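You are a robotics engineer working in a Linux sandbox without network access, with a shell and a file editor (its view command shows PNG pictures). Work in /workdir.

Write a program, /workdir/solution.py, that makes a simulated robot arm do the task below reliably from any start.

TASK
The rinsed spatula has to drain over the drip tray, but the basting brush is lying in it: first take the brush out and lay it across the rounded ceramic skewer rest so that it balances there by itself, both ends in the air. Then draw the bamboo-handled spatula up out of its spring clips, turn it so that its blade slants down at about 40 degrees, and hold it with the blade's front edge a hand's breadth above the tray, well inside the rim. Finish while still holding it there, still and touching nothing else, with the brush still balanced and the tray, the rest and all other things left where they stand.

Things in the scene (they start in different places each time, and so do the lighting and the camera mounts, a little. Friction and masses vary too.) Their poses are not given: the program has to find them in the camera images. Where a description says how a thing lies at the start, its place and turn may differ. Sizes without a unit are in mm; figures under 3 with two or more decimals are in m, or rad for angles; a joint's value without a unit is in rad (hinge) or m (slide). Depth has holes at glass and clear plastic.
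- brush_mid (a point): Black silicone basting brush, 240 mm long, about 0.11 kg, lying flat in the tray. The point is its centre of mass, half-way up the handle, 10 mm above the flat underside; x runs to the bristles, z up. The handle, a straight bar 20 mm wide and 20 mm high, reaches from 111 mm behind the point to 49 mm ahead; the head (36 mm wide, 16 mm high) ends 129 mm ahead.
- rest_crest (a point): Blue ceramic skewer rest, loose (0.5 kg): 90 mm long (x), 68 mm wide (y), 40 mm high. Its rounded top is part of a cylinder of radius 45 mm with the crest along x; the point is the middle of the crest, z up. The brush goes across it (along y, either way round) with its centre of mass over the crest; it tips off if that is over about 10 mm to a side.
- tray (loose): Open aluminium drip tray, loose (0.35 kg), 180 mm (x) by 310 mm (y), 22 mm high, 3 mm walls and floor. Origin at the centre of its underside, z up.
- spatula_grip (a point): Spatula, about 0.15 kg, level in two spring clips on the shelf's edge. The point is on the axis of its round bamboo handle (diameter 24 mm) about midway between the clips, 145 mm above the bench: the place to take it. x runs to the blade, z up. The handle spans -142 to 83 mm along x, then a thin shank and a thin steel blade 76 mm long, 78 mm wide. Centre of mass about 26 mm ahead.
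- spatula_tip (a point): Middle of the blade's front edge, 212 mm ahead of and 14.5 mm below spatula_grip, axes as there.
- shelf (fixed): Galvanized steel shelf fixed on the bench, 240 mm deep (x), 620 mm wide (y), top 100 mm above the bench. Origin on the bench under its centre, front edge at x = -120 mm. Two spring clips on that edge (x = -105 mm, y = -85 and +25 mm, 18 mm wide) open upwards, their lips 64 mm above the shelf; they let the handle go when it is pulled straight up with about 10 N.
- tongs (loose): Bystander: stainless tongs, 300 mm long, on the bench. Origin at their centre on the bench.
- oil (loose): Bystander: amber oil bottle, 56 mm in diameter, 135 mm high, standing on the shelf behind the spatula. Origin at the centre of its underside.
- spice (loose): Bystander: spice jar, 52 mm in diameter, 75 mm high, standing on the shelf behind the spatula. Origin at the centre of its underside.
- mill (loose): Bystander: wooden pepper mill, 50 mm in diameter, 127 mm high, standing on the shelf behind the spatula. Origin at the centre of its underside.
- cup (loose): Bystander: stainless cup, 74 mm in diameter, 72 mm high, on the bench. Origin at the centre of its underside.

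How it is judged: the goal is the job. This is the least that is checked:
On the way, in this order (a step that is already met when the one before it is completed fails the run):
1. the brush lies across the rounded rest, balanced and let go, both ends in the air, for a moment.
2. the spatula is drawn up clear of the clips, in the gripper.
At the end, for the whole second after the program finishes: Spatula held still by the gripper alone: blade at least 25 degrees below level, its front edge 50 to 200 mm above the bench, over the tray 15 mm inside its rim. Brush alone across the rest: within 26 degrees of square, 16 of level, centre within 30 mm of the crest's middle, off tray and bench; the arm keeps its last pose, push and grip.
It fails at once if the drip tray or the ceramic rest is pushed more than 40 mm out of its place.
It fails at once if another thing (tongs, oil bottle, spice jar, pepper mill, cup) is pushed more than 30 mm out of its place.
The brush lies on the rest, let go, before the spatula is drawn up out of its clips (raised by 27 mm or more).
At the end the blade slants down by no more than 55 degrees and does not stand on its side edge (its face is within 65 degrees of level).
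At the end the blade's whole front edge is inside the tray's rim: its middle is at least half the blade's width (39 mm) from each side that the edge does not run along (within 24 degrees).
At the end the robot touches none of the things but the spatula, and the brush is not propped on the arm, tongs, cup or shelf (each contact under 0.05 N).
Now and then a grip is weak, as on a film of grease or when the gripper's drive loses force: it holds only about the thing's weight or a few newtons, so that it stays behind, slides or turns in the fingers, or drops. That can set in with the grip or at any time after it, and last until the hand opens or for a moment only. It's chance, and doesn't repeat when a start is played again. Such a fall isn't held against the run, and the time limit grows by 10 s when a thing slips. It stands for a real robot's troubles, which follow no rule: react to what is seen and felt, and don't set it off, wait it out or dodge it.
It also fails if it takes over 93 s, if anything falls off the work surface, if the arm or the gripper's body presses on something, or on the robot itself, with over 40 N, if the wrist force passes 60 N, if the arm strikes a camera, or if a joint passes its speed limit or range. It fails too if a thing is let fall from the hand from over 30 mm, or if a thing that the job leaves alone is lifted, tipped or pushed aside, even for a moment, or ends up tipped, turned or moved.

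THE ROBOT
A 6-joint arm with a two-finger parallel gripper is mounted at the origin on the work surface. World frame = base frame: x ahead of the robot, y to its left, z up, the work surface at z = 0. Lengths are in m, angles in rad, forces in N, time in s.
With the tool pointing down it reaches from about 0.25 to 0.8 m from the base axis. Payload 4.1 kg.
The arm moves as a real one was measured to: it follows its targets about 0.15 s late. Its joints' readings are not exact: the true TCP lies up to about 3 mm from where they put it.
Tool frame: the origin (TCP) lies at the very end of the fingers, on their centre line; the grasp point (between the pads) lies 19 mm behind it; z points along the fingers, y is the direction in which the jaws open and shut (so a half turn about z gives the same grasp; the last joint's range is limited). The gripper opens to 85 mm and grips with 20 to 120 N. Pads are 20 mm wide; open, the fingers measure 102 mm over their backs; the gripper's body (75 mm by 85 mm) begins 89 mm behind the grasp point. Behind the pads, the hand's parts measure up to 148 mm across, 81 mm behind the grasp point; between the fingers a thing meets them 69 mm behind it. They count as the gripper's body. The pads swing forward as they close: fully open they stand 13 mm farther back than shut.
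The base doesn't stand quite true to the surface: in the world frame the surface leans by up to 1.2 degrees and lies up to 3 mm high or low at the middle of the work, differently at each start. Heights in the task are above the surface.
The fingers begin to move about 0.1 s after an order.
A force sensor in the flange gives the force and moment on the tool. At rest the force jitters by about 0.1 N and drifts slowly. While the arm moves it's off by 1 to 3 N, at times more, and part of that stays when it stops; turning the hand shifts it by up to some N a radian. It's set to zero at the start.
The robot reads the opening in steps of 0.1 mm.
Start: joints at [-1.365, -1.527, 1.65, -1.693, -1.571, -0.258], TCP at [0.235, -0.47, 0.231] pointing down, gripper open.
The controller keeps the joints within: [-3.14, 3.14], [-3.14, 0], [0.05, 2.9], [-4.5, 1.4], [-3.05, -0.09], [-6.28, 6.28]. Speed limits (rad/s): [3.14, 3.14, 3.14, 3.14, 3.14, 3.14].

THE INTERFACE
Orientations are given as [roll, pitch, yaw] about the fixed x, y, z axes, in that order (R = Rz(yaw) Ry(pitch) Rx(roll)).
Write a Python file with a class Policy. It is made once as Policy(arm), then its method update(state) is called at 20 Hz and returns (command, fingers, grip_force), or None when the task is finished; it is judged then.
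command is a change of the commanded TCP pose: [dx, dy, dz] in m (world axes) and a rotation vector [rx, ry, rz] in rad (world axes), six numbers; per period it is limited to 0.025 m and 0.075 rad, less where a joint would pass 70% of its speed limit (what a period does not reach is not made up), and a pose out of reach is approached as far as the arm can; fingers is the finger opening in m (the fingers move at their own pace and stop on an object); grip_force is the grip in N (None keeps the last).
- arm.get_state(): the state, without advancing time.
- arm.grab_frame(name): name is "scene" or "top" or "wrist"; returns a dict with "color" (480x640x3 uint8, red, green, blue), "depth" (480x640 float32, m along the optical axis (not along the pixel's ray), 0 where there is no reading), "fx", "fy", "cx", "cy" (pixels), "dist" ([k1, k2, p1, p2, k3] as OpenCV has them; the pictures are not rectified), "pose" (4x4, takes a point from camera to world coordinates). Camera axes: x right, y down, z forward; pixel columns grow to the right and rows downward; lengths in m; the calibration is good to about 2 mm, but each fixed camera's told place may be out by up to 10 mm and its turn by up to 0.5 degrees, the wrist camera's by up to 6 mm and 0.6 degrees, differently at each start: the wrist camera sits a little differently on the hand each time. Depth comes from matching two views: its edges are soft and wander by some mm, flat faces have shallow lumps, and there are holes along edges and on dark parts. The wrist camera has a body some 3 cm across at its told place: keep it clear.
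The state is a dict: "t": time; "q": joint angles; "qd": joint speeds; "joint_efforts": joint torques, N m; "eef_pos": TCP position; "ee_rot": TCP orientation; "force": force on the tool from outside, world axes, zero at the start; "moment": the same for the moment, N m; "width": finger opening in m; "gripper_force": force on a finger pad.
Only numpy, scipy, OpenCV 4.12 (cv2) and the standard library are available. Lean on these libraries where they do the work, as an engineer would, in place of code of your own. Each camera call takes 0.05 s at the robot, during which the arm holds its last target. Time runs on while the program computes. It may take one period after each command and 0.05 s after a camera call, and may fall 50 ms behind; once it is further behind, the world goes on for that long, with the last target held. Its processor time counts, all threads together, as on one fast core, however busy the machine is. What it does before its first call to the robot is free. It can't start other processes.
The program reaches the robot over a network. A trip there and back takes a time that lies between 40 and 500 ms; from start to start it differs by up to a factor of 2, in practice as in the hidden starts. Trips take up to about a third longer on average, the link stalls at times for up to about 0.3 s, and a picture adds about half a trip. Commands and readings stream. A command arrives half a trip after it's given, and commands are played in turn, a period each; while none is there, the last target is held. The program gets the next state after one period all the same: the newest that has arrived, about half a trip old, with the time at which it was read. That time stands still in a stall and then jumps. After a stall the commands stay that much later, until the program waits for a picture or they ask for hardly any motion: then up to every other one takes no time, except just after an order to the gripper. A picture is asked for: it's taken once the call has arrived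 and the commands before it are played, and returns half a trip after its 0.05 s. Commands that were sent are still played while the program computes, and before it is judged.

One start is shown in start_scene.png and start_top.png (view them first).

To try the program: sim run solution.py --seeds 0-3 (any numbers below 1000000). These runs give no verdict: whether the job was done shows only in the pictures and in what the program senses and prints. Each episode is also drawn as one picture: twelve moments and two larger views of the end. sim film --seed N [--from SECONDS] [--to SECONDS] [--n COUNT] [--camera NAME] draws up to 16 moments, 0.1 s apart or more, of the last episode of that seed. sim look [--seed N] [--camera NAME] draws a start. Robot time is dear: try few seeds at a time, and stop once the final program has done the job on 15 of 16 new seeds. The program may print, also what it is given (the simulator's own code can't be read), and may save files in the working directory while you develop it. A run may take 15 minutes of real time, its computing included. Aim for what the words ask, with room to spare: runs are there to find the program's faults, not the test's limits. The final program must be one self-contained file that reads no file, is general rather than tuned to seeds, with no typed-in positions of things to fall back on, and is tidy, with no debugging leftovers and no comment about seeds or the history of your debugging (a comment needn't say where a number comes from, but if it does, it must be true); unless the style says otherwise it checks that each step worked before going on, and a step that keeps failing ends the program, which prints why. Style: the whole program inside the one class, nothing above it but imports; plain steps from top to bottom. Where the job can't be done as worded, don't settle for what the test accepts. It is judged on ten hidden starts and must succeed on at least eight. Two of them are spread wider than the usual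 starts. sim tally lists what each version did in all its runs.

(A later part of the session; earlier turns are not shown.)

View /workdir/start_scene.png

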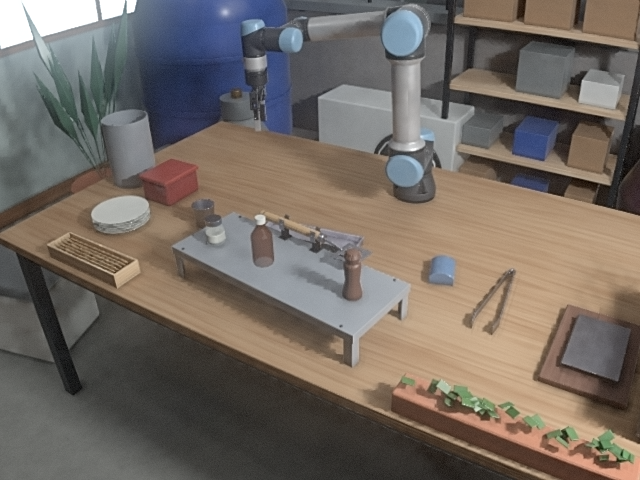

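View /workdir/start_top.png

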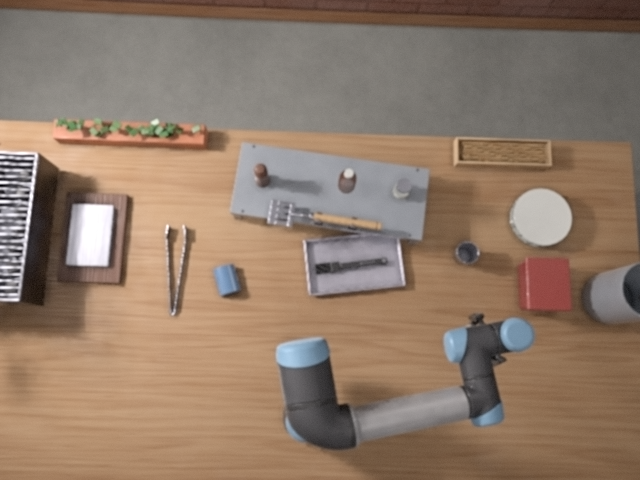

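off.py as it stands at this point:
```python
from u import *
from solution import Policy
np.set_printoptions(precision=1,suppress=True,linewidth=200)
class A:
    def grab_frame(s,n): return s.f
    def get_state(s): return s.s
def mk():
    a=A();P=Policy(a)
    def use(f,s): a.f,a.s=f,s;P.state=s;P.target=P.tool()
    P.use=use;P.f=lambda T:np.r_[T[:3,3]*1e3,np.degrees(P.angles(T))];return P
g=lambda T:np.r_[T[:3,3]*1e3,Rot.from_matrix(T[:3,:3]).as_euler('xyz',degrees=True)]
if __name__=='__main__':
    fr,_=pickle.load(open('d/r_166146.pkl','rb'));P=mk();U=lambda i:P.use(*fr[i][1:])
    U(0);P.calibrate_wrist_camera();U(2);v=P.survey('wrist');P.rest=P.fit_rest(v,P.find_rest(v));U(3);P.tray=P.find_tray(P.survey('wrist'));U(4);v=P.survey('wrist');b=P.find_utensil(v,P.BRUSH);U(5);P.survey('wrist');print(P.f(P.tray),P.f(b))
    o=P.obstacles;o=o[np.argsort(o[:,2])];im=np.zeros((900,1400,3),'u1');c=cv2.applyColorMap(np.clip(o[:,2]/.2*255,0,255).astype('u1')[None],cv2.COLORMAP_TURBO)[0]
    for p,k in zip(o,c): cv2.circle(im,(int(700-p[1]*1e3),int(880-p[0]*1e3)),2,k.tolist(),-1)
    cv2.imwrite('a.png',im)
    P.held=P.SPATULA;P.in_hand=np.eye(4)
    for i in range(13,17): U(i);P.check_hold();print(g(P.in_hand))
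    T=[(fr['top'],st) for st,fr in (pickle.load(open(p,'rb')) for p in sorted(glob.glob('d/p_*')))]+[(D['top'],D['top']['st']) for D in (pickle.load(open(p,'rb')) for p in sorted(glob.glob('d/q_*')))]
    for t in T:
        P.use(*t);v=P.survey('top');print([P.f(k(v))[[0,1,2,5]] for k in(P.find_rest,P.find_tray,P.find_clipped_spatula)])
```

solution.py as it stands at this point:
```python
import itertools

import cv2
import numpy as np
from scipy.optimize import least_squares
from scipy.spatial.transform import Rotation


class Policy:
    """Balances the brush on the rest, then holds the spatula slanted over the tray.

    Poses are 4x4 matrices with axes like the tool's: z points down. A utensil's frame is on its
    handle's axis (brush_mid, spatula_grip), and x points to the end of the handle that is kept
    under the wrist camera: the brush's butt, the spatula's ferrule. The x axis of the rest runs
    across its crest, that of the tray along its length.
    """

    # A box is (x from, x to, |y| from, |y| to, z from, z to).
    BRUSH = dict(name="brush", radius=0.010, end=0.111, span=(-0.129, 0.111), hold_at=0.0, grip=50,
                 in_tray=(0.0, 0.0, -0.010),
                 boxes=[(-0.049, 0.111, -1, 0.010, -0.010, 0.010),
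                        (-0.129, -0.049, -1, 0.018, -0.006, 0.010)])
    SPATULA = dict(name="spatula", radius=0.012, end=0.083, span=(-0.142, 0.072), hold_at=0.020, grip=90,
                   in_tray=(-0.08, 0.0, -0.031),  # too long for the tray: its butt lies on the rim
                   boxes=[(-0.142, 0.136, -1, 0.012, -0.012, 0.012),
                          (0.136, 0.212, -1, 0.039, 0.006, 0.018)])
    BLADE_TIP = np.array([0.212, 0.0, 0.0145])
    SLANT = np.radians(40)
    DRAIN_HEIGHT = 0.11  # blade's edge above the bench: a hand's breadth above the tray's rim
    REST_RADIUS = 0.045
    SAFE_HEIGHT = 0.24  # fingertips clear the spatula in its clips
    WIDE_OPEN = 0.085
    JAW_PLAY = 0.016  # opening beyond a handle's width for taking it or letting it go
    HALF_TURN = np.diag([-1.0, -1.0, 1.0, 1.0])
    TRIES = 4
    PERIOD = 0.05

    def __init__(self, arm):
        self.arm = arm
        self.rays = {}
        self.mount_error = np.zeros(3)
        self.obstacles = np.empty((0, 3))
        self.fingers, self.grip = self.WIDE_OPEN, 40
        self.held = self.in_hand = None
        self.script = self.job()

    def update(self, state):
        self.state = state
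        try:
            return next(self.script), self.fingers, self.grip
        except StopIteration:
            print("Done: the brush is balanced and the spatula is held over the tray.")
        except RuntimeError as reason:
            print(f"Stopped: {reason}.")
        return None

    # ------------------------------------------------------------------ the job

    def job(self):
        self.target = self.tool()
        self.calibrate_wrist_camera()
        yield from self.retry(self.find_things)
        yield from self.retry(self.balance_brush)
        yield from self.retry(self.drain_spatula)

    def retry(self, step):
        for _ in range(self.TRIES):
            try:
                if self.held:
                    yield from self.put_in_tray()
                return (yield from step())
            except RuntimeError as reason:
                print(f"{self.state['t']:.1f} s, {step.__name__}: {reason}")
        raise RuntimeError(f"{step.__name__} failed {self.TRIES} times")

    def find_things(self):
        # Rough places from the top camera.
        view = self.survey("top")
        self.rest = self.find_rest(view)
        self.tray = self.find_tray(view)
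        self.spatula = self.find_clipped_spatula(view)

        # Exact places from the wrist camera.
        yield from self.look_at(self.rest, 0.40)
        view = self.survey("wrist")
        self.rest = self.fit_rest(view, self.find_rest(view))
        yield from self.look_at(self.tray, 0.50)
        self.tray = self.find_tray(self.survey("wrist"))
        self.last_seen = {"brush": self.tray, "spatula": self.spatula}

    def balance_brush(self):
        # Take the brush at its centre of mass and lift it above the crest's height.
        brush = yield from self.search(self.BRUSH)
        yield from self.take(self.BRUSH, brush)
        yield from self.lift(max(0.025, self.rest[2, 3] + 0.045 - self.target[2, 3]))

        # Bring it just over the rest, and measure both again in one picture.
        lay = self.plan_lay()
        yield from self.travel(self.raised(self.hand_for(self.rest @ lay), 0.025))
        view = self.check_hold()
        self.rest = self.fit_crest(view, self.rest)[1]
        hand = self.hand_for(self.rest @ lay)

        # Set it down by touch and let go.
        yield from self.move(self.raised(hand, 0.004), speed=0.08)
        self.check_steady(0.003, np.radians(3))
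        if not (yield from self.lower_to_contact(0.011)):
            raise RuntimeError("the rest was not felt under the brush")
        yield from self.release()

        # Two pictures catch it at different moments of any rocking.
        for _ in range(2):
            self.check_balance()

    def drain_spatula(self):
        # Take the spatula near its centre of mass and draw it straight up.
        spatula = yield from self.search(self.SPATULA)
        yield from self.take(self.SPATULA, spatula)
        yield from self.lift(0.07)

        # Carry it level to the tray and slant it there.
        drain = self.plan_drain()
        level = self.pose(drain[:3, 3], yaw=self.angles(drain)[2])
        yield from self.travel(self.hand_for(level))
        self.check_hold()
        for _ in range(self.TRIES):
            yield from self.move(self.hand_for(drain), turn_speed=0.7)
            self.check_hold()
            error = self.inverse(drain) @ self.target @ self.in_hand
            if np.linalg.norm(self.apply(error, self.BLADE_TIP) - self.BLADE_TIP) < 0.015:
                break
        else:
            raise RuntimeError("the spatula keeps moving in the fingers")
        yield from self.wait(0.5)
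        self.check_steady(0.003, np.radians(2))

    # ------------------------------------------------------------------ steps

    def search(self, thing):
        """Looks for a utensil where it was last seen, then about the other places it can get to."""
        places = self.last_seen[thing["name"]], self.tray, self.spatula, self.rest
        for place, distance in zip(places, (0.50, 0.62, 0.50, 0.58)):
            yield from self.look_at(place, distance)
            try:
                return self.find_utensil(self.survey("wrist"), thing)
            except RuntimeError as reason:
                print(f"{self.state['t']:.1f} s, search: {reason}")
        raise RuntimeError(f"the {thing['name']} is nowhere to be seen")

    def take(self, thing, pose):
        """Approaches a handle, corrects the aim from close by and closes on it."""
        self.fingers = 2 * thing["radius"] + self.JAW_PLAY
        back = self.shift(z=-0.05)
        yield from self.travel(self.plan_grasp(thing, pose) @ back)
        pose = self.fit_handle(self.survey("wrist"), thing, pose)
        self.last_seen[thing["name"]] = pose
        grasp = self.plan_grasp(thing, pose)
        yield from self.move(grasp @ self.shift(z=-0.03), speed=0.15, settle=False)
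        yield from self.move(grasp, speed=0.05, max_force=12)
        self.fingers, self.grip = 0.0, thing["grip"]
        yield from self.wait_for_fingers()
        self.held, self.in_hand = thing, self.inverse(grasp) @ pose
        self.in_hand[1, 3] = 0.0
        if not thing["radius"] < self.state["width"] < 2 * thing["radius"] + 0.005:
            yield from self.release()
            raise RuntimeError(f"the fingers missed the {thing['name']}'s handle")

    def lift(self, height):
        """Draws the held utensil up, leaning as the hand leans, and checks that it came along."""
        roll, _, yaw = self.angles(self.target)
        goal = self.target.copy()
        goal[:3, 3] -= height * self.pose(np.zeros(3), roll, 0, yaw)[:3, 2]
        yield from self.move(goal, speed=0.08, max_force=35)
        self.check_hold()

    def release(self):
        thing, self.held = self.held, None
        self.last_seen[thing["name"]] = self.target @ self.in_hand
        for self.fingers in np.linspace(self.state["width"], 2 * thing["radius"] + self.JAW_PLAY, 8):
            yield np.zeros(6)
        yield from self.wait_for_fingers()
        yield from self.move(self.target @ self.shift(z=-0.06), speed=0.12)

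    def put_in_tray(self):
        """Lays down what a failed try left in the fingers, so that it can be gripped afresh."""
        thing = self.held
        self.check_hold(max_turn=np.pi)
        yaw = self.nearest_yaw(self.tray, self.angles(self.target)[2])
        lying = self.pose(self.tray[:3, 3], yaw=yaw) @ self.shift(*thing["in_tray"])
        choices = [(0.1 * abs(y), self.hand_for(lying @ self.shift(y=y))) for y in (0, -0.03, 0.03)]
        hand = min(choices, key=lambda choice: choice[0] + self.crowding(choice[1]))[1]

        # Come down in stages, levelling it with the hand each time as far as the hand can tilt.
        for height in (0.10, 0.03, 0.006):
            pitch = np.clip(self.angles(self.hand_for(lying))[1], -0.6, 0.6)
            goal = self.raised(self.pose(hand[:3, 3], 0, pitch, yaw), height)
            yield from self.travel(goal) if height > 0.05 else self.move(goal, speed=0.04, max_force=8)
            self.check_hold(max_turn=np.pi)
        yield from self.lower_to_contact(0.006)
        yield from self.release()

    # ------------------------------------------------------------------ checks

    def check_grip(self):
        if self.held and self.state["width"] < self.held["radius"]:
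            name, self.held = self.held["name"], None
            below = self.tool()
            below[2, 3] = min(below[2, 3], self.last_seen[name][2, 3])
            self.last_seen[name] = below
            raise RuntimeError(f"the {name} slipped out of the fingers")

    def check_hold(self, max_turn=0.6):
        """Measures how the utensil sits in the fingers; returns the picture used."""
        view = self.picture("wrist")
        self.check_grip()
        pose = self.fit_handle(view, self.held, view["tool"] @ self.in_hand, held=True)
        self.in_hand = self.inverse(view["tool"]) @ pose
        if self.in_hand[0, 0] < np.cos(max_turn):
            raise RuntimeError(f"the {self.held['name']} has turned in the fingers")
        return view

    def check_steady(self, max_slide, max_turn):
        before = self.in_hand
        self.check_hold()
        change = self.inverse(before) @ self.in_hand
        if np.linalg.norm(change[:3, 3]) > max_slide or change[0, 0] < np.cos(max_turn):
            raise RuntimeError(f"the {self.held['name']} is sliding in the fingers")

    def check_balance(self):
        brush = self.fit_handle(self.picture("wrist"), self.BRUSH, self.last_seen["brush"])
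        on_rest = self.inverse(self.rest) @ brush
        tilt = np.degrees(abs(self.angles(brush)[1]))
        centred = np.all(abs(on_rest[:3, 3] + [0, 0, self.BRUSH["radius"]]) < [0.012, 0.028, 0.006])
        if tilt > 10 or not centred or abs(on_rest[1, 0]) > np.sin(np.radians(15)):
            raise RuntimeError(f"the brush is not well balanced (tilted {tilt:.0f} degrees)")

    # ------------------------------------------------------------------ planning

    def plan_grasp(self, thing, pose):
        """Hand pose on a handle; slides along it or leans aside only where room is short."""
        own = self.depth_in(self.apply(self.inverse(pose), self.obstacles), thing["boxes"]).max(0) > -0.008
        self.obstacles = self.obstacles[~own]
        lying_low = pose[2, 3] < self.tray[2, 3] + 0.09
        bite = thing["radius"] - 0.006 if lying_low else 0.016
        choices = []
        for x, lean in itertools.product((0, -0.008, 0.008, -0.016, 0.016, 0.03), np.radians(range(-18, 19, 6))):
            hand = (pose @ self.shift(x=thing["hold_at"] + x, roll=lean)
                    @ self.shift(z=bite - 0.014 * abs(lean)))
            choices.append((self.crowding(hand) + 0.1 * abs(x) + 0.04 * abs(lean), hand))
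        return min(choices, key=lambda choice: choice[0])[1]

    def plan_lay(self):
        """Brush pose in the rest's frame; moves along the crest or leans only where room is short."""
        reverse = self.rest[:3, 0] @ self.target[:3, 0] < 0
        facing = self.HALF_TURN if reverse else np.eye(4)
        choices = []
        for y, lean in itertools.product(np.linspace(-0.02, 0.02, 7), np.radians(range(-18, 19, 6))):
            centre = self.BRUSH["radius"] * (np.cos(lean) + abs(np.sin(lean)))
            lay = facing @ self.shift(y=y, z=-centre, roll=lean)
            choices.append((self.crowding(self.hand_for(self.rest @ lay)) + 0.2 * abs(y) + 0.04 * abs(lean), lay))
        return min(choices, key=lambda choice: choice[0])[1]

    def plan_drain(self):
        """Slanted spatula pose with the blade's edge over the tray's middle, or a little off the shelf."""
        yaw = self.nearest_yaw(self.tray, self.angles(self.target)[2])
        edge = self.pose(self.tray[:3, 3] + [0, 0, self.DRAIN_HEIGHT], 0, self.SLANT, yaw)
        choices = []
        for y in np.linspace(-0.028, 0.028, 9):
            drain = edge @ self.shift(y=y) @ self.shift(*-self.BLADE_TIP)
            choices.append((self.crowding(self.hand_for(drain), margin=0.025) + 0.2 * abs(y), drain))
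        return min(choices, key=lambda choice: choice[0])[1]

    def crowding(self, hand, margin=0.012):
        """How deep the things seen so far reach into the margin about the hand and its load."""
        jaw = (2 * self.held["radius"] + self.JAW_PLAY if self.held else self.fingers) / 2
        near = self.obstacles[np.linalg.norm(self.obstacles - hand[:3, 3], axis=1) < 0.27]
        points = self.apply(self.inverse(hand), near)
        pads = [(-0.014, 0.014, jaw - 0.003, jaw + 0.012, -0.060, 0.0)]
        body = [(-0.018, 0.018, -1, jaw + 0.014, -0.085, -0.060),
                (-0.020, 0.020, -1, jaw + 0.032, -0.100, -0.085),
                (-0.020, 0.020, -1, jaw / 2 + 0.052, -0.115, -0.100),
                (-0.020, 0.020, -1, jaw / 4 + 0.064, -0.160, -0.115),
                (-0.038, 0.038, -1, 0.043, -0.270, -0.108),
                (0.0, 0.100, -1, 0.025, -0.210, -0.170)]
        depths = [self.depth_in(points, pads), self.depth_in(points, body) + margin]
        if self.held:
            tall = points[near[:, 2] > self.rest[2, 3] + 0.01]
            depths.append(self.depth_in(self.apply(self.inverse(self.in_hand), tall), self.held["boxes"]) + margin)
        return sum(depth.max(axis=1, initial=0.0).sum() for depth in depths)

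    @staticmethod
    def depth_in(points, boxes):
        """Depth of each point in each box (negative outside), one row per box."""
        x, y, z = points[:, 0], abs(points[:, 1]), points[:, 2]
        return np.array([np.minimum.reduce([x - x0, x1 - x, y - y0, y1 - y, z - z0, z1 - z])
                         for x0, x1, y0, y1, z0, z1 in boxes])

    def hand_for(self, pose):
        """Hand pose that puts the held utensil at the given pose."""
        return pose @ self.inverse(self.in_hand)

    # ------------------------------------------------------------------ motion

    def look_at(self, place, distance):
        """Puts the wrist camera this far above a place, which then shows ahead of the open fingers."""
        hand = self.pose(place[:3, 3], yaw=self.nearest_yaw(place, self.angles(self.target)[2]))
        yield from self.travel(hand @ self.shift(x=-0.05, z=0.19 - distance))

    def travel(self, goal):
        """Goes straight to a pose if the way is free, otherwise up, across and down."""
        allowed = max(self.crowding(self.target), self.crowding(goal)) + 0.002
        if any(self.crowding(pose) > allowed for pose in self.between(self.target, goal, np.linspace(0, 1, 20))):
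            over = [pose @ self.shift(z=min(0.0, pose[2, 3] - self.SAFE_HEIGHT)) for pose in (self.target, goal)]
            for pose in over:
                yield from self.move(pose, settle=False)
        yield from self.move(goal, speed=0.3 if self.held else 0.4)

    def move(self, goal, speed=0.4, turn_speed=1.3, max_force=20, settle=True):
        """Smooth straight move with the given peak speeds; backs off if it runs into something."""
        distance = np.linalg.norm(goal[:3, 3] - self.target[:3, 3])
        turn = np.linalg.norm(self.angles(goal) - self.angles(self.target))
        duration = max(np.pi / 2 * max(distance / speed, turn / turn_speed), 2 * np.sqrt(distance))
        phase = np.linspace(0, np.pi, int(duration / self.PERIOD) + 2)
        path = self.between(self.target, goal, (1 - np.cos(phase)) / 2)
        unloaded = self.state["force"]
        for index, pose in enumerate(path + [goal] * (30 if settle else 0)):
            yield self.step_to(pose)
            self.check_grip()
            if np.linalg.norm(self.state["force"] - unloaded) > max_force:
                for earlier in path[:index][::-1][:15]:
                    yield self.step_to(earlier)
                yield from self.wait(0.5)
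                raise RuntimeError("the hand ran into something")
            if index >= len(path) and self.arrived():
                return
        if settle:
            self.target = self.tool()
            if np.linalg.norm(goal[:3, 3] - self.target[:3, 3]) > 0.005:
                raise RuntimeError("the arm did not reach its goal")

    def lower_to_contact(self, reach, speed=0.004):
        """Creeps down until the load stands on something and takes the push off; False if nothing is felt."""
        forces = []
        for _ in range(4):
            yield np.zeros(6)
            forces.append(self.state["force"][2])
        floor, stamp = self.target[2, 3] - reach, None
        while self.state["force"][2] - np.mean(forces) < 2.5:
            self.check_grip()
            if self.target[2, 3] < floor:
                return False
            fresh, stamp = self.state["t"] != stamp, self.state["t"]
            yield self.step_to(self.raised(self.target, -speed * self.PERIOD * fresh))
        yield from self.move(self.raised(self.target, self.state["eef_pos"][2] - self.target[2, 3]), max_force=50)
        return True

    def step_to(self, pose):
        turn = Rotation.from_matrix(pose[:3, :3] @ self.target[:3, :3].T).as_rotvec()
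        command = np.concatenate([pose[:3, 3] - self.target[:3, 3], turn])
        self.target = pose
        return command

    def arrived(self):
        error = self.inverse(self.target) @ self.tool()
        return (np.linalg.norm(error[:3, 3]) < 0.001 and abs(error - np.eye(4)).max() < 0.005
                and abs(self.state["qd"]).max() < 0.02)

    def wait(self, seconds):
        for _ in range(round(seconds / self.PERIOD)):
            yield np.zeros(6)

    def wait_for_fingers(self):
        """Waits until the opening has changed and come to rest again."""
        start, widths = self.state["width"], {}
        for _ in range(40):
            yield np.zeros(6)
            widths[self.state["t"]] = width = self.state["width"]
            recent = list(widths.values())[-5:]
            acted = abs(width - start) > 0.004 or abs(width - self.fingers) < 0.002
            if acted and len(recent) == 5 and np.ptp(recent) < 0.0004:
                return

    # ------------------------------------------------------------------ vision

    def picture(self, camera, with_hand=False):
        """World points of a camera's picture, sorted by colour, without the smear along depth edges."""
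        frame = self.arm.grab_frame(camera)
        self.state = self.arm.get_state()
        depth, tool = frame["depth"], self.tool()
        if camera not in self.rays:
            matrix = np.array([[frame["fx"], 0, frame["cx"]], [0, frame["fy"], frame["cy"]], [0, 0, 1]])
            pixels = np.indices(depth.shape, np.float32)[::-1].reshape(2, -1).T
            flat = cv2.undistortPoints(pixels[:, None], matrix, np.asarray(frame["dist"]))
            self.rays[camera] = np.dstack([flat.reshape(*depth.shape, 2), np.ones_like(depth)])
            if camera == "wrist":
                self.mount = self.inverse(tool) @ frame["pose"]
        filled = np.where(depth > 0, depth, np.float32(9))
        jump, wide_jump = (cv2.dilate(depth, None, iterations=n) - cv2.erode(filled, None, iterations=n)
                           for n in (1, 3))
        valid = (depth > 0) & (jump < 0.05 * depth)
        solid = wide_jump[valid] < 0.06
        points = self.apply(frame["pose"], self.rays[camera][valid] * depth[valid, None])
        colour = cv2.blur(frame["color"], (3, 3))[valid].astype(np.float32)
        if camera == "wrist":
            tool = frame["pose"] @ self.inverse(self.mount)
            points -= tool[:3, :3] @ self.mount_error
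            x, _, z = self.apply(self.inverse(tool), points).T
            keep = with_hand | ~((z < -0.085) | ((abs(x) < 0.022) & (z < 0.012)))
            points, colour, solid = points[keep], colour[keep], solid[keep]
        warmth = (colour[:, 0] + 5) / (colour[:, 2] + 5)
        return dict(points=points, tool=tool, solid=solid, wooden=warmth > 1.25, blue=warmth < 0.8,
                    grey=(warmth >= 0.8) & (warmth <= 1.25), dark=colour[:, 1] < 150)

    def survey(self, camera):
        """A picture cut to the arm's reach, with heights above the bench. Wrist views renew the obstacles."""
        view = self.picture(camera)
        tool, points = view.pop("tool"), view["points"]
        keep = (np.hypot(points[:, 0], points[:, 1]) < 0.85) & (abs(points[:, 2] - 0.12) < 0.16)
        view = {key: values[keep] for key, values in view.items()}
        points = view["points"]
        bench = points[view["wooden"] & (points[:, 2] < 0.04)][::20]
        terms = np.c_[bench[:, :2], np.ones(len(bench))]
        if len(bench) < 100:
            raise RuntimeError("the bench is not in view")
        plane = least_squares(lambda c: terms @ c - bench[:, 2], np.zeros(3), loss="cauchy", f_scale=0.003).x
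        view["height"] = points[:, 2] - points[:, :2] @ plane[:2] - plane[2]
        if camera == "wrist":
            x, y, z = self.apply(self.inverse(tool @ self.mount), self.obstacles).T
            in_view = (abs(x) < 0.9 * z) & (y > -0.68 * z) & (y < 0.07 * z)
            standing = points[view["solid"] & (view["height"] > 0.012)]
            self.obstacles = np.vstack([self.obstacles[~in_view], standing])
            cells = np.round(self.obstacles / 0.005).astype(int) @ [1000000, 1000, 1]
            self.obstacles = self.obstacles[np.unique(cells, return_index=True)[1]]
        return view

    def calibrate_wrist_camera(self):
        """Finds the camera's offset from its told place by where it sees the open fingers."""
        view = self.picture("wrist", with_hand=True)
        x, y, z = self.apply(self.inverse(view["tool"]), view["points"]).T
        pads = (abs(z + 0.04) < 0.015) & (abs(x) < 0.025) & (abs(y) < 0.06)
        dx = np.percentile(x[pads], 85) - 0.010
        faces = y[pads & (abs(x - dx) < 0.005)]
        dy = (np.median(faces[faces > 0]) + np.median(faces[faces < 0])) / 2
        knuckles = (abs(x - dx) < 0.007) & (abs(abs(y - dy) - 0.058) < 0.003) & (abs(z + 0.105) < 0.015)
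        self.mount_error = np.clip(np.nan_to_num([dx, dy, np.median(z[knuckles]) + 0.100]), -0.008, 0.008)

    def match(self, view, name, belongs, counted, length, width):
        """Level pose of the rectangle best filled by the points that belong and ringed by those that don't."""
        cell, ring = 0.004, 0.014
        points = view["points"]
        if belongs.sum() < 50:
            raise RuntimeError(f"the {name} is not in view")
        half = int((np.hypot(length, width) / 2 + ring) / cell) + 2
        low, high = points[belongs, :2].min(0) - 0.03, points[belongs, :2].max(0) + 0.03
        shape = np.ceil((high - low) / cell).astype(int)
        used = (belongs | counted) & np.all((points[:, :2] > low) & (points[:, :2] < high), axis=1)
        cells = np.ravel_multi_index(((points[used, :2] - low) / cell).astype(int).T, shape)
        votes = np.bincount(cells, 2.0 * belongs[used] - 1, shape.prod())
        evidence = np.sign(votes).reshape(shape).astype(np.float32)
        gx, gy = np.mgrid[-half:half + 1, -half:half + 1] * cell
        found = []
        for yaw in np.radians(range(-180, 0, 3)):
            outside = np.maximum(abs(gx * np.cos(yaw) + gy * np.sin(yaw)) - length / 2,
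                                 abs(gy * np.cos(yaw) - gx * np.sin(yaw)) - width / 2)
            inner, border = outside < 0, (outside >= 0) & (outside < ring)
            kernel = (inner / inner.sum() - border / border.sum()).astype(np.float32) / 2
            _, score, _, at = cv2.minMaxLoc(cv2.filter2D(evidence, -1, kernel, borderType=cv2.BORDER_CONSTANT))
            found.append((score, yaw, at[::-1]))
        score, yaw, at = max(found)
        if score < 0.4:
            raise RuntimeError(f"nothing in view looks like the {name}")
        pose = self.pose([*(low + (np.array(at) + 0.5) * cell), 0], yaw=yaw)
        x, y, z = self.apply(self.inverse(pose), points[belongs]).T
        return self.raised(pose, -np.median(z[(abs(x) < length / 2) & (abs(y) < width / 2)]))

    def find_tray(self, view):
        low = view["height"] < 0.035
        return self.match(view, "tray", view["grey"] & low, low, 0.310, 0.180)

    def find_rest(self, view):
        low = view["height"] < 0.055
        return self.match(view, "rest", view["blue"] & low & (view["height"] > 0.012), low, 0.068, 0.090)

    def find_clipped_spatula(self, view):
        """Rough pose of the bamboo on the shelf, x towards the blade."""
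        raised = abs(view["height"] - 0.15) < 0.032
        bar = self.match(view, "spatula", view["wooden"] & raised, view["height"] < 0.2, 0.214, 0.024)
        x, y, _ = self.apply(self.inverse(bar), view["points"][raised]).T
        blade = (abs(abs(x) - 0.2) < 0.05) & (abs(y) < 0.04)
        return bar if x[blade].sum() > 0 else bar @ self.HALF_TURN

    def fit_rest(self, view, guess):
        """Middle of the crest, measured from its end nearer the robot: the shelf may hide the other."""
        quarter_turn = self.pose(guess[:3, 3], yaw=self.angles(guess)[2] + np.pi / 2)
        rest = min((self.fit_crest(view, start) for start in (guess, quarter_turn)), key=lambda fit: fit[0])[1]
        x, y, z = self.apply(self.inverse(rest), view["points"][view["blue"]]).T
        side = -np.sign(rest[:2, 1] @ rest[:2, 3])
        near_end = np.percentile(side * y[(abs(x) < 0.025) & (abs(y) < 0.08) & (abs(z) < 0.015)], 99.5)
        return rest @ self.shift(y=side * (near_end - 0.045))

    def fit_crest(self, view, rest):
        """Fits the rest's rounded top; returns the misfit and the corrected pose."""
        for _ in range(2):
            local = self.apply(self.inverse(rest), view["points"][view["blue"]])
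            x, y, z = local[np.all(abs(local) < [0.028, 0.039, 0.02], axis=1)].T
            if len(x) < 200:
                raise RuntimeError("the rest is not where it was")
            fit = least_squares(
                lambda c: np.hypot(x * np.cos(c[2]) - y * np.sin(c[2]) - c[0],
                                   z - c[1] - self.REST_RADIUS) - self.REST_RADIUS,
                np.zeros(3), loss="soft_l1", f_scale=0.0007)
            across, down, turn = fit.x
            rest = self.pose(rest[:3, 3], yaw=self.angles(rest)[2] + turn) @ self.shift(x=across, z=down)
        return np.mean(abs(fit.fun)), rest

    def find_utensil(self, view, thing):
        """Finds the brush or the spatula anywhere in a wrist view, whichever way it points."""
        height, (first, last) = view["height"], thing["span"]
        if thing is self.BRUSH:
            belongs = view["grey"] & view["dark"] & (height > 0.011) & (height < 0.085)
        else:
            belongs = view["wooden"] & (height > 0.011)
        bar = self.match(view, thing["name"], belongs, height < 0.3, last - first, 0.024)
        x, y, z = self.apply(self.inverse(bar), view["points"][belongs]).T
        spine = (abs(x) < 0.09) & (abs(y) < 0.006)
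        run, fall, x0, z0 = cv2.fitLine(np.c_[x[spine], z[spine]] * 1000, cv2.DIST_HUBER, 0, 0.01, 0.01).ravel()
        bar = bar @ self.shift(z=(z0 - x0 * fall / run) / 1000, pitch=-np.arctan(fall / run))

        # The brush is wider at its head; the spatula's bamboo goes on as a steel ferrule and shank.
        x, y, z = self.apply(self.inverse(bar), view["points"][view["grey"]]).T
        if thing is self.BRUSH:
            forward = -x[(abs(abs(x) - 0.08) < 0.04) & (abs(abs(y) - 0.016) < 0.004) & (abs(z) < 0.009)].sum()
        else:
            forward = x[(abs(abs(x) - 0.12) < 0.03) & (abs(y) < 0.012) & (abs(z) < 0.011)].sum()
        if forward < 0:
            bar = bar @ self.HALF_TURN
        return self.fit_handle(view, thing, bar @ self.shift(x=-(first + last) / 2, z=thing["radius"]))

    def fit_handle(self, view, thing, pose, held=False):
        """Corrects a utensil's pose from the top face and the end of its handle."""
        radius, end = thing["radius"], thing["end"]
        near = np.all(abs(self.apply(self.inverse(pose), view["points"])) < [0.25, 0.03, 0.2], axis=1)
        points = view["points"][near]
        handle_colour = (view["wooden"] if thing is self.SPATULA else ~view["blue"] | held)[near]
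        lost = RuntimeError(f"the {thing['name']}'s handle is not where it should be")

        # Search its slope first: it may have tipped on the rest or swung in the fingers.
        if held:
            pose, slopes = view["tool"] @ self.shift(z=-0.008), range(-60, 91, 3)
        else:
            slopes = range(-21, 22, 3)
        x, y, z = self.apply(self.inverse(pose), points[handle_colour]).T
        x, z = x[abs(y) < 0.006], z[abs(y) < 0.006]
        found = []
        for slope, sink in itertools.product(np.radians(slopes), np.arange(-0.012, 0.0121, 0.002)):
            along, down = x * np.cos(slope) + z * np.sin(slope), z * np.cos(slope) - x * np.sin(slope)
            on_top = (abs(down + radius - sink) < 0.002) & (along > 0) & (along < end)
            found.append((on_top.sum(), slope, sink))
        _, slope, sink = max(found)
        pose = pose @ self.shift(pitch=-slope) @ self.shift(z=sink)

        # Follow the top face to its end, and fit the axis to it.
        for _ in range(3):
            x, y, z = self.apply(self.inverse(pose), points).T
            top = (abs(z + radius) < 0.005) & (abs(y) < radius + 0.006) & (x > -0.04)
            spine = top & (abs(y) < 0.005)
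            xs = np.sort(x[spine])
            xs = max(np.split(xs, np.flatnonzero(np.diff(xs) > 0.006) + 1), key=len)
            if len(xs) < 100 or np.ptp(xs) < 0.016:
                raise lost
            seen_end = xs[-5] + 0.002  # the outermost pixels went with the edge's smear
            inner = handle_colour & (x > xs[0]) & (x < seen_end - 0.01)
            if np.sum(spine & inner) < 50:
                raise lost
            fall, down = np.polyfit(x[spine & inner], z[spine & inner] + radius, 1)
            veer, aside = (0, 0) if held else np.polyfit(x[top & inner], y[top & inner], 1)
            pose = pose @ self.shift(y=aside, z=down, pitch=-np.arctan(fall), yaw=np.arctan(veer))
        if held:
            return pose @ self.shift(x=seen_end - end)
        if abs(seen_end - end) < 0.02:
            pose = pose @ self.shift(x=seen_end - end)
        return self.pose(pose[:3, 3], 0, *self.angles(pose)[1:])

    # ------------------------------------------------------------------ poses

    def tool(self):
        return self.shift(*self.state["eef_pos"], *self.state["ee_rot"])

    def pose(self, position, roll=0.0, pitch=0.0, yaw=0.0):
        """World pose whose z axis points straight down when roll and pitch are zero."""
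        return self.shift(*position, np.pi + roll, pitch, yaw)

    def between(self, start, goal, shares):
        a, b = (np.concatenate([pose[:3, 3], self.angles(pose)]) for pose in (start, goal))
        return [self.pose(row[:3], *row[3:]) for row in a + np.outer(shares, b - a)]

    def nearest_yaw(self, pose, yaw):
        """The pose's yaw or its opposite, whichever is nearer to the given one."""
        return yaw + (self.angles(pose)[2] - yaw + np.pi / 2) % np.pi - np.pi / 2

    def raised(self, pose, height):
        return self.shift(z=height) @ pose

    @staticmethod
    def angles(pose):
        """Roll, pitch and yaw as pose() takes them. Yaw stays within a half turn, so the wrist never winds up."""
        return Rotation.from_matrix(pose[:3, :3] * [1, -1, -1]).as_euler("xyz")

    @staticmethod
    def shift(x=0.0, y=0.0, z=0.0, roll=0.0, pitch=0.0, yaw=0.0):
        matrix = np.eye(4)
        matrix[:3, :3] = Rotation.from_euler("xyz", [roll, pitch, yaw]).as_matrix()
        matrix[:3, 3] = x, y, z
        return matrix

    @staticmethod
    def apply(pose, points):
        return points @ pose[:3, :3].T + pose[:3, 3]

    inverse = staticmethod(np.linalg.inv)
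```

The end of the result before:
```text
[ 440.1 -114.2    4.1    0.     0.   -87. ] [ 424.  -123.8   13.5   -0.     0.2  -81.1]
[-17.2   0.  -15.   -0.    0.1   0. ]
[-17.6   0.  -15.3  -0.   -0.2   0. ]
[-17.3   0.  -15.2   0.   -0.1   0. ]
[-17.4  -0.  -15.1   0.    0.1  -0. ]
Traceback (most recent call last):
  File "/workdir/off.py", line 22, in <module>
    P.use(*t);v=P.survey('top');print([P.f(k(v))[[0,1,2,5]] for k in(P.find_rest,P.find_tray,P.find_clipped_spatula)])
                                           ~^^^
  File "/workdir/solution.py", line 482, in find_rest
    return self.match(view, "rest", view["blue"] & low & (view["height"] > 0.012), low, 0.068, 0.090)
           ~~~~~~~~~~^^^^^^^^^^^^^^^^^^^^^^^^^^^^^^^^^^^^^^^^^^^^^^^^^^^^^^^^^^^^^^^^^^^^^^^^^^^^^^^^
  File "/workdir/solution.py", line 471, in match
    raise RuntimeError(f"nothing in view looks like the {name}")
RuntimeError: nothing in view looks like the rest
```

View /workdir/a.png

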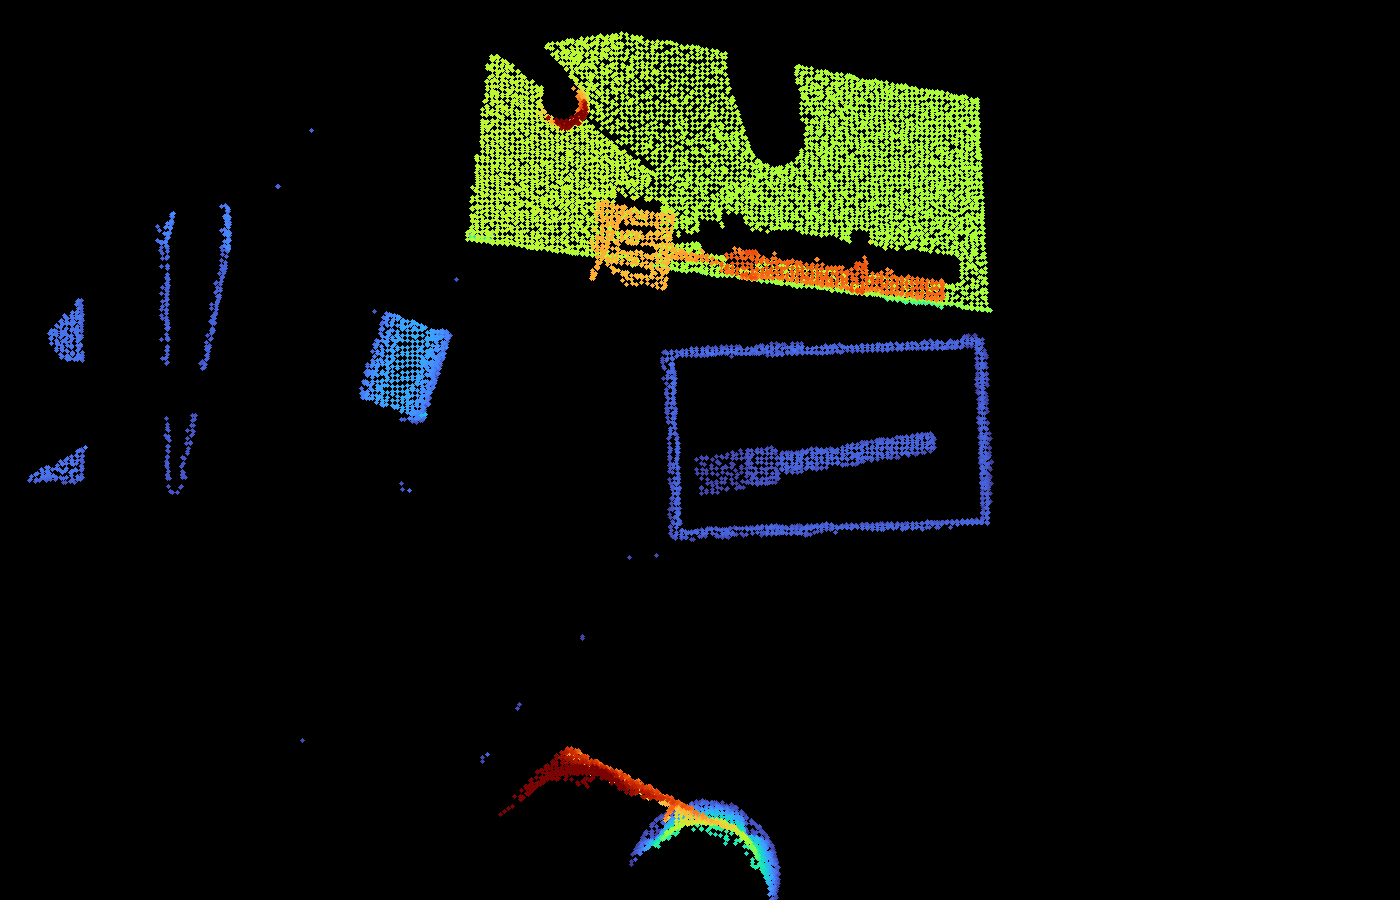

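```bash
cd /workdir; cat > t.py <<'E'
from off import *
T=[(fr['top'],st) for st,fr in (pickle.load(open(p,'rb')) for p in sorted(glob.glob('d/p_*')))]+[(D['top'],D['top']['st']) for D in (pickle.load(open(p,'rb')) for p in sorted(glob.glob('d/q_*')))]
P=mk();ims=[]
for t in T:
    P.use(*t);v=P.survey('top');im=np.zeros((130,300,3),'u1');p=v['points'];i=np.clip((.8-p[:,0])/.004,0,129).astype(int);j=np.clip((.6-p[:,1])/.004,0,299).astype(int)
    for k,c in(('wooden',(40,90,140)),('grey',(170,170,170)),('blue',(255,60,0))): im[i[v[k]],j[v[k]]]=c
    ims.append(cv2.resize(im,None,fx=2,fy=2,interpolation=0));b=v['blue']&(v['height']<.07)
    print(b.sum(),np.percentile(v['height'][b],[5,50,95])*1e3,np.percentile(p[v['wooden'],2],[5,50,95])*1e3)
    for k in(P.find_rest,P.find_tray,P.find_clipped_spatula):
        try: print('   ',P.f(k(v))[[0,1,2,5]],end='')
        except Exception as e: print(e,end='')
    print()
cv2.imwrite('a.png',np.vstack([np.hstack(ims[i:i+3]) for i in(0,3,6)]))
E
python3 t.py
```

View /workdir/a.png

```text
254 [24.4 34.9 43.9] [-16.2  -4.7  11.4]
nothing in view looks like the rest    [ 473.  -231.3    4.3  -90. ]    [ 601.3 -139.1  150.2   96. ]
366 [25.7 35.8 44.2] [-5.5 11.7 29.4]
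    [ 434.9  239.6   50.9 -105. ]    [ 408.2 -221.2   13.5 -105. ]    [594.5 -94.2 158.8  90. ]
444 [24.3 36.  45.5] [-20.4  -3.8  15.4]
    [ 407.5 -133.9   29.2 -105. ]    [393.9 226.9   4.8 -90. ]    [619.   43.8 144.   90. ]
437 [21.2 35.8 46.5] [-6.9  8.3 24. ]
    [ 523.5  300.8   45.9 -105. ]    [ 446.4 -118.5    9.6  -87. ]    [ 611.6 -144.6  152.1   81. ]
297 [22.2 33.3 43.7] [-10.    1.8  15.9]
    [490.7 179.4  30.1 -96. ]    [ 447.6 -240.7    3.4 -105. ]    [605.7 -75.4 142.8  90. ]
457 [15.4 33.7 44.2] [-11.3   3.5  18.9]
    [412.  202.2  34.2 -87. ]    [ 411.8 -182.8    1.3  -87. ]    [574.5  59.  143.3  93. ]
418 [25.6 37.  45.5] [-24.9  -4.4  14.6]
    [487.  269.6  37.7 -96. ]    [ 483.4 -179.5   -2.6 -102. ]    [600.4 -81.9 139.   93. ]
447 [18.  30.7 40.9] [ 2.2 14.8 30.4]
    [487.1 239.9  39.2 -96. ]    [ 402.  -202.5   16.5  -99. ]    [609.2 -16.2 157.2  93. ]
251 [17.8 35.1 52.7] [ 3.9 15.2 28.9]
nothing in view looks like the rest    [481.5 264.7  16.  -96. ]    [589.1 -57.2 158.3  84. ]
```

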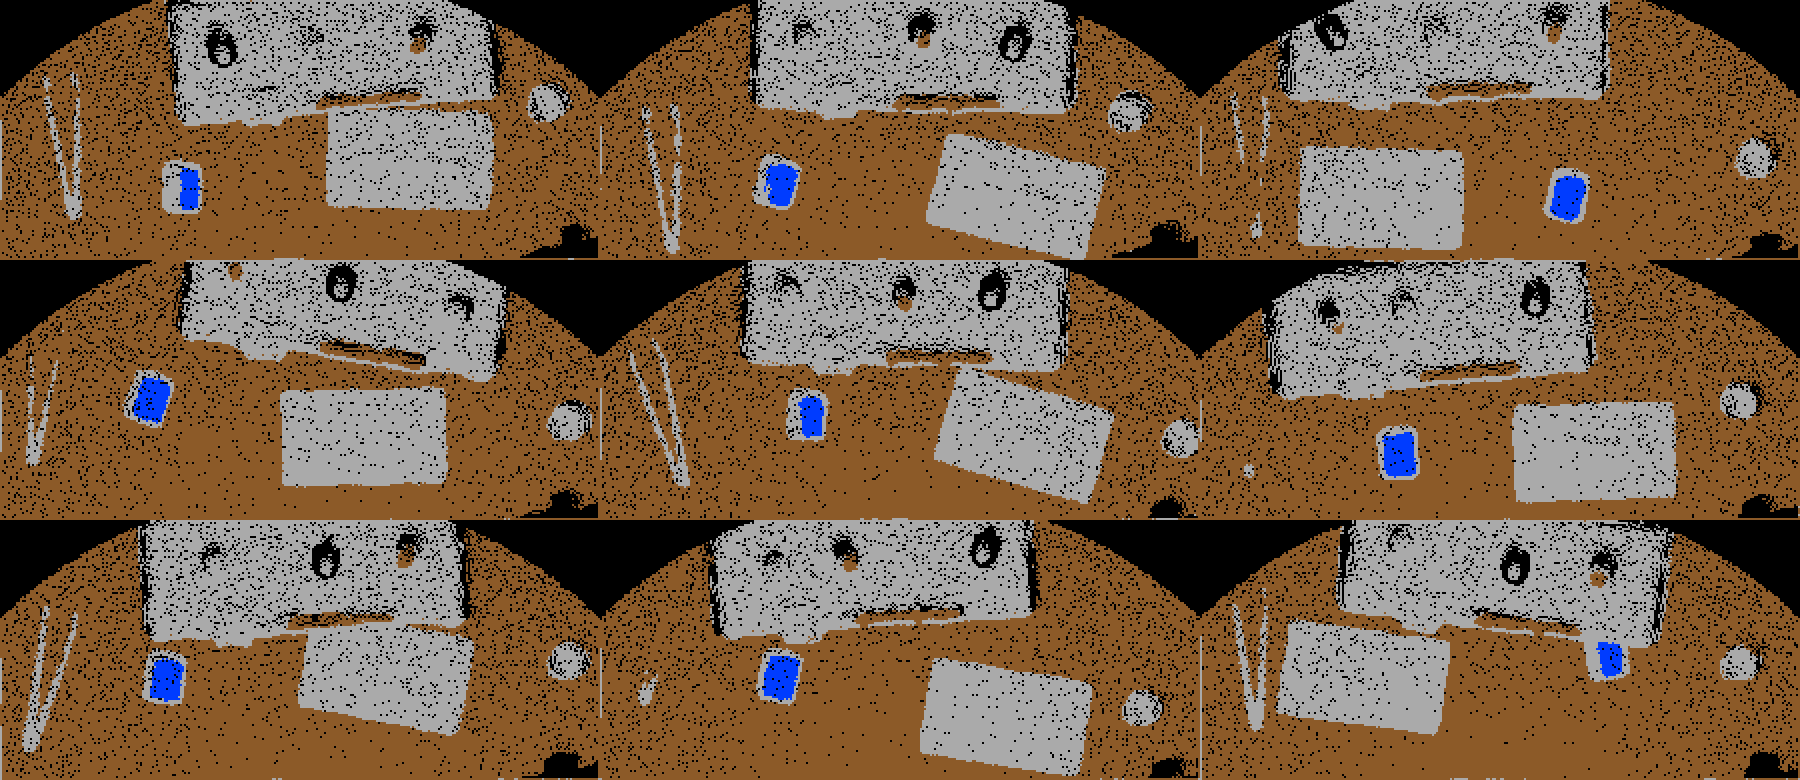

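```bash
cd /workdir; cat > ed.py <<'E'
s=open('solution.py').read()
def rep(a,b,n=1):
    global s
    assert s.count(a)==n,(a,s.count(a))
    s=s.replace(a,b);open('solution.py','w').write(s)
E
python3 - <<'E'
from ed import rep
rep('''        low = view["height"] < 0.055
        return self.match(view, "rest", view["blue"] & low & (view["height"] > 0.012), low, 0.068, 0.090)
''','''        """Matches the raised patch about the densest blue, as highlights make parts of the glaze grey."""
        height, places = view["height"], view["points"][:, :2]
        blue = places[view["blue"] & (abs(height - 0.04) < 0.014)]
        if len(blue) < 20:
            raise RuntimeError("the rest is not in view")
        blue = blue[::len(blue) // 1000 + 1]
        densest = blue[KDTree(blue).query_ball_point(blue, 0.03, return_length=True).argmax()]
        patch = ~view["wooden"] & (abs(height - 0.036) < 0.024) & (np.linalg.norm(places - densest, axis=1) < 0.08)
        return self.match(view, "rest", patch, height < 0.06, 0.068, 0.090)
''')
rep("from scipy.spatial.transform","from scipy.spatial import KDTree\nfrom scipy.spatial.transform")
rep('view["points"][view["blue"]]','view["points"][~view["wooden"]]',2)
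rep("(abs(y) < 0.08) & (abs(z) < 0.015)","(abs(y) < 0.07) & (abs(z) < 0.013)")
rep('''        raised = abs(view["height"] - 0.15) < 0.032
        bar = self.match(view, "spatula", view["wooden"] & raised, view["height"] < 0.2, 0.214, 0.024)
        x, y, _ = self.apply(self.inverse(bar), view["points"][raised]).T
''','''        height = view["height"]
        bar = self.match(view, "spatula", view["wooden"] & (abs(height - 0.145) < 0.04), height < 0.2, 0.214, 0.024)
        x, y, _ = self.apply(self.inverse(bar), view["points"][abs(height - 0.14) < 0.023]).T
''')
rep('''            standing = points[view["solid"] & (view["height"] > 0.012)]
            self.obstacles = np.vstack([self.obstacles[~in_view], standing])
            cells = np.round(self.obstacles / 0.005).astype(int) @ [1000000, 1000, 1]
            self.obstacles = self.obstacles[np.unique(cells, return_index=True)[1]]
''','''            cloud = np.vstack([self.obstacles[~in_view], points[view["solid"] & (view["height"] > 0.012)]])
            cells = np.round(cloud / 0.005).astype(int) @ [1000000, 1000, 1]
            cloud = cloud[np.unique(cells, return_index=True)[1]]
            self.obstacles = cloud[KDTree(cloud).query_ball_point(cloud, 0.012, return_length=True) > 4]
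''')
E
sed 's/^        if score < 0.4:/        print(" %.2f"%score,end="")\n&/' solution.py > sol_dbg.py; sed -i 's/from solution import/import os,importlib;Policy=importlib.import_module(os.environ.get("M","solution")).Policy #/' off.py; M=sol_dbg python3 t.py | grep -v '^[0-9]'
cat solution.py hooks.py > dev.py; for s in 1 15 21; do sim run dev.py --seeds $s; done
```

```text
 0.80    [422.  235.   32.7 -87. ] 0.48    [ 473.  -231.3    4.3  -90. ] 0.61    [ 600.1 -140.6  149.4   90. ]
 0.74    [ 432.5  243.5   48.9 -105. ] 0.54    [ 408.2 -221.2   13.5 -105. ] 0.63    [596.3 -93.1 155.5  87. ]
 0.78    [ 407.2 -133.9   27.4  -99. ] 0.50    [393.9 226.9   4.8 -90. ] 0.65    [621.5  44.3 143.8  93. ]
 0.76    [ 522.   299.8   43.6 -111. ] 0.56    [ 446.4 -118.5    9.6  -87. ] 0.62    [ 611.9 -145.2  151.9   81. ]
 0.80    [486.7 183.7  27.8 -90. ] 0.51    [ 447.6 -240.7    3.4 -105. ] 0.63    [605.7 -77.1 142.3  90. ]
 0.77    [412.7 200.5  33.2 -90. ] 0.55    [ 411.8 -182.8    1.3  -87. ] 0.69    [575.2  53.7 142.7  96. ]
 0.69    [483.2 272.6  36.4 -90. ] 0.51    [ 483.4 -179.5   -2.6 -102. ] 0.64    [598.9 -82.2 137.2  90. ]
 0.78    [ 483.9  240.5   38.5 -105. ] 0.55    [ 402.  -202.5   16.5  -99. ] 0.67    [610.8 -23.  157.5  93. ]
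 0.61    [ 528.9 -207.4   45.6  -78. ] 0.57    [481.5 264.7  16.  -96. ] 0.72    [591.4 -53.5 158.7  84. ]
seed 1: ran (44.16 s, 2.26 s of it while the program computed)
  peaks (forces smoothed over 0.04 s; joint_speed as a share of its limit): {'wrist_N': 16.97, 'joint_speed': 0.45}
  printed:
      8.7 fit brush [ 437.3 -211.7   14.2   -0.    -0.6  -94. ] d [-3.3  1.8 -1.4  0.1 -1.9 -2. ] 
      10.8 fit brush [ 436.6 -213.8   14.     0.    -0.3  -94. ] d [ 2.2  0.6  0.2  0.  -0.2 -0.1] 
      15.4 held brush [-0.1  0.  -4.  -0.  -0.5  0. ] w 16.5 gf 50 hand [ 436.5 -213.8   85.9   -0.    -0.3  -94. ]
      15.4 lay [  0.   -6.7 -10.    0.    0.    0. ] crowd 0.0
      18.4 held brush [ 0.  -0.  -4.1  0.  -0.5  0. ] w 16.5 gf 50 hand [428.  183.2  71.9  -0.   -0.5 -84.4]
      18.4 crest 0.57 [-0.2 -0.   0.2  0.   0.   0. ]
      19.7 held brush [-0.3  0.  -4.   0.  -0.4  0. ] w 16.5 gf 50 hand [427.9 183.5  50.7  -0.   -0.5 -84.4]
      23.8 fit brush [428.  184.6  50.7  -0.   -1.9 -84.5] d [-0.8 -0.1  0.4 -0.   1.8  0. ] ('onrest', array([-1.1, -6.8, -9.8, -0. ,  1.9,  0. ]))
      24.1 fit brush [428.  184.6  50.7  -0.   -1.7 -84.4] d [-0.7 -0.1  0.4  0.   1.6 -0. ] ('onrest', array([-1.1, -6.8, -9.8, -0. ,  1.7, -0. ]))
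      26.6 fit spatula [576.8  80.8 143.   -0.   -0.2  95.4] d [ 4.3  0.6 -0.2  0.   0.3  0.6] 
      31.5 fit spatula [575.7  83.  142.9  -0.    0.3  95.7] d [ 2.3 -0.9  0.1  0.  -0.5 -0.3] 
      36.0 held spatula [-19.6   0.  -10.6   0.   -0.1  -0. ] w 17.2 gf 96 hand [573.7 102.8 196.6   0.    0.3  95.7]
      39.3 held spatula [-19.8  -0.  -10.6   0.   -0.1  -0. ] w 17.2 gf 96 hand [ 424.5 -345.6  251.8    0.    -0.1   93. ]
      41.8 held spatula [-19.6   0.  -10.5  -0.    0.1   0. ] w 17.2 gf 96 hand [ 425.1 -356.9  241.4    0.    39.9   93. ]
      42.7 held spatula [-19.7   0.  -10.6   0.    0.    0. ] w 17.2 gf 96 hand [ 425.1 -356.9  241.4    0.    39.9   93. ]
    Done: the brush is balanced and the spatula is held over the tray.
    d/r_174754.pkl [-2.6 -2.9 -3.5]
      42.7 tip in tray [  -0.4    0.1 -110. ] [ 425.5 -365.2  262.2    0.    39.9   93. ]
seed 1 drawn, picture: /workdir/pics/film_13_1.png
1 run
seed 15: ran (43.41 s, 2.18 s of it while the program computed)
  peaks (forces smoothed over 0.04 s; joint_speed as a share of its limit): {'wrist_N': 22.02, 'joint_speed': 0.41}
  printed:
      7.6 fit brush [ 519.   162.4   10.9   -0.     1.1 -103.4] d [-3.4 -0.1 -1.1 -0.  -1.8  1.4] 
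      9.9 fit brush [ 517.   159.4   11.6    0.     1.  -103.5] d [ 3.4  1.2 -0.7  0.   0.1  0. ] 
      14.7 held brush [-0.2 -0.  -4.2 -0.  -0.4  0. ] w 16.5 gf 51 hand [ 517.   159.4   76.9   -0.     1.  -103.5]
      17.7 held brush [-0.4 -0.  -4.3 -0.  -0.4  0. ] w 16.5 gf 51 hand [ 421.  -193.    62.7   -0.    -0.4  -81.2]
      17.7 crest 0.54 [-1.1  0.  -0.8  0.   0.  -0.3]
      19.0 held brush [ 0.3 -0.  -4.2 -0.  -0.4  0. ] w 16.5 gf 51 hand [ 421.2 -194.3   42.5   -0.    -0.4  -80.8]
      23.4 fit brush [ 421.2 -193.2   42.7   -0.    -1.4  -80.9] d [-1.3 -0.1  0.6 -0.   1.4  0.1] ('onrest', array([   0.7,    0.1,   -9.9,   -0. ,    1.4, -179.9]))
      23.8 fit brush [ 421.2 -193.2   42.7   -0.    -1.   -80.9] d [-1.4 -0.1  0.6 -0.   0.9  0.1] ('onrest', array([   0.7,    0.1,   -9.9,   -0. ,    1. , -179.9]))
      26.7 fit spatula [596.8  38.1 140.5  -0.   -1.3  79.2] d [ 4.3 -1.4 -0.1  0.   0.2 -1.2] 
      31.8 fit spatula [594.8  36.5 141.8  -0.   -0.1  79.1] d [-2.  -1.6 -1.3 -0.  -1.1  0.1] 
      36.6 held spatula [-19.5   0.  -15.4  -0.    0.1  -0. ] w 18.3 gf 91 hand [598.6  56.2 195.7   0.   -0.1  79.1]
      38.4 held spatula [-19.3  -0.  -15.4  -0.    0.1  -0. ] w 18.3 gf 91 hand [475.2  40.4 243.5   0.    0.   81. ]
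      41.0 held spatula [-19.4   0.  -15.3  -0.    0.1  -0. ] w 18.3 gf 91 hand [472.9  26.  234.6   0.   40.1  81. ]
      41.9 held spatula [-19.4   0.  -15.2  -0.    0.3   0. ] w 18.3 gf 91 hand [472.9  26.  234.6   0.   40.1  81. ]
    Done: the brush is balanced and the spatula is held over the tray.
    d/r_147861.pkl [ 0.1 -4.5 -6.3]
      41.9 tip in tray [  -0.5    0.1 -110.5] [472.2  21.  258.7   0.   39.7  81. ]
seed 15 drawn, picture: /workdir/pics/film_14_15.png
1 run
seed 21: ran (44.99 s, 2.06 s of it while the program computed)
  peaks (forces smoothed over 0.04 s; joint_speed as a share of its limit): {'wrist_N': 19.0, 'joint_speed': 0.41}
  printed:
      8.0 fit brush [ 459.1  266.8   14.7    0.    -1.3 -102.1] d [-6.  -1.2 -1.2 -0.  -1.7  0.1] 
      10.2 fit brush [ 459.6  266.8   13.2    0.    -1.1 -102.2] d [-0.1 -0.4  1.4 -0.  -0.2  0.1] 
      15.0 held brush [-0.1 -0.  -4.  -0.  -0.5 -0. ] w 16.4 gf 51 hand [ 459.5  266.7   90.    -0.    -1.1 -102.2]
      15.0 lay [  0.   -6.7 -11.    6.    0.  180. ] crowd 2.3
      19.9 held brush [ 1.1 -0.  -4.3 -0.   6.9 -0. ] w 16.4 gf 51 hand [ 510.1 -225.9   76.8    5.9   -0.5  -81.9]
      19.9 crest 0.73 [ 0.8 -0.   1.3  0.   0.  -1.4]
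      21.3 held brush [ 1.1 -0.  -4.1  0.   7.  -0. ] w 16.4 gf 52 hand [ 509.6 -223.7   54.3    5.9    6.8  -79.7]
      25.5 fit brush [ 509.6 -225.5   53.6   -0.     0.4  -82.2] d [ 0.4  0.9  1.2 -6.  -0.4  1.9] ('onrest', array([  -0.4,   -7.4,   -9.8,   -0. ,   -0.4, -178.2]))
      25.8 fit brush [ 509.7 -225.9   53.6   -0.     2.4  -82.4] d [ 0.8  0.9  1.2 -6.  -2.3  2.3] ('onrest', array([  -0.8,   -7.4,   -9.8,   -0. ,   -2.4, -178. ]))
      28.6 fit spatula [577.6 -27.5 146.4  -0.    1.4  83.2] d [ 7.4  1.  -0.3  0.  -0.2  0.8] 
      33.6 fit spatula [580.2 -26.1 145.1  -0.    0.7  83.7] d [ 1.8  2.5  1.2 -0.   0.7 -0.5] 
      38.3 held spatula [-20.4   0.  -15.3   0.   -0.2   0. ] w 18.2 gf 90 hand [582.3  -6.4 198.7   0.    0.7  83.7]
      40.1 held spatula [-20.4  -0.  -15.6   0.   -0.5  -0. ] w 18.2 gf 90 hand [453.5 124.7 247.9   0.   -0.2  84. ]
      42.6 held spatula [-20.2   0.  -15.2   0.   -0.1   0. ] w 18.2 gf 90 hand [451.9 110.2 238.1   0.   39.5  84. ]
      43.5 held spatula [-20.2   0.  -15.   -0.    0.1  -0. ] w 18.2 gf 90 hand [451.9 110.2 238.1   0.   39.5  84. ]
    Done: the brush is balanced and the spatula is held over the tray.
    d/r_210840.pkl [ 1.9  1.2 -4.4]
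      43.5 tip in tray [  -1.2    0.1 -110.9] [451.3 104.2 262.6   0.   39.4  84. ]
seed 21 drawn, picture: /workdir/pics/film_15_21.png
1 run
```

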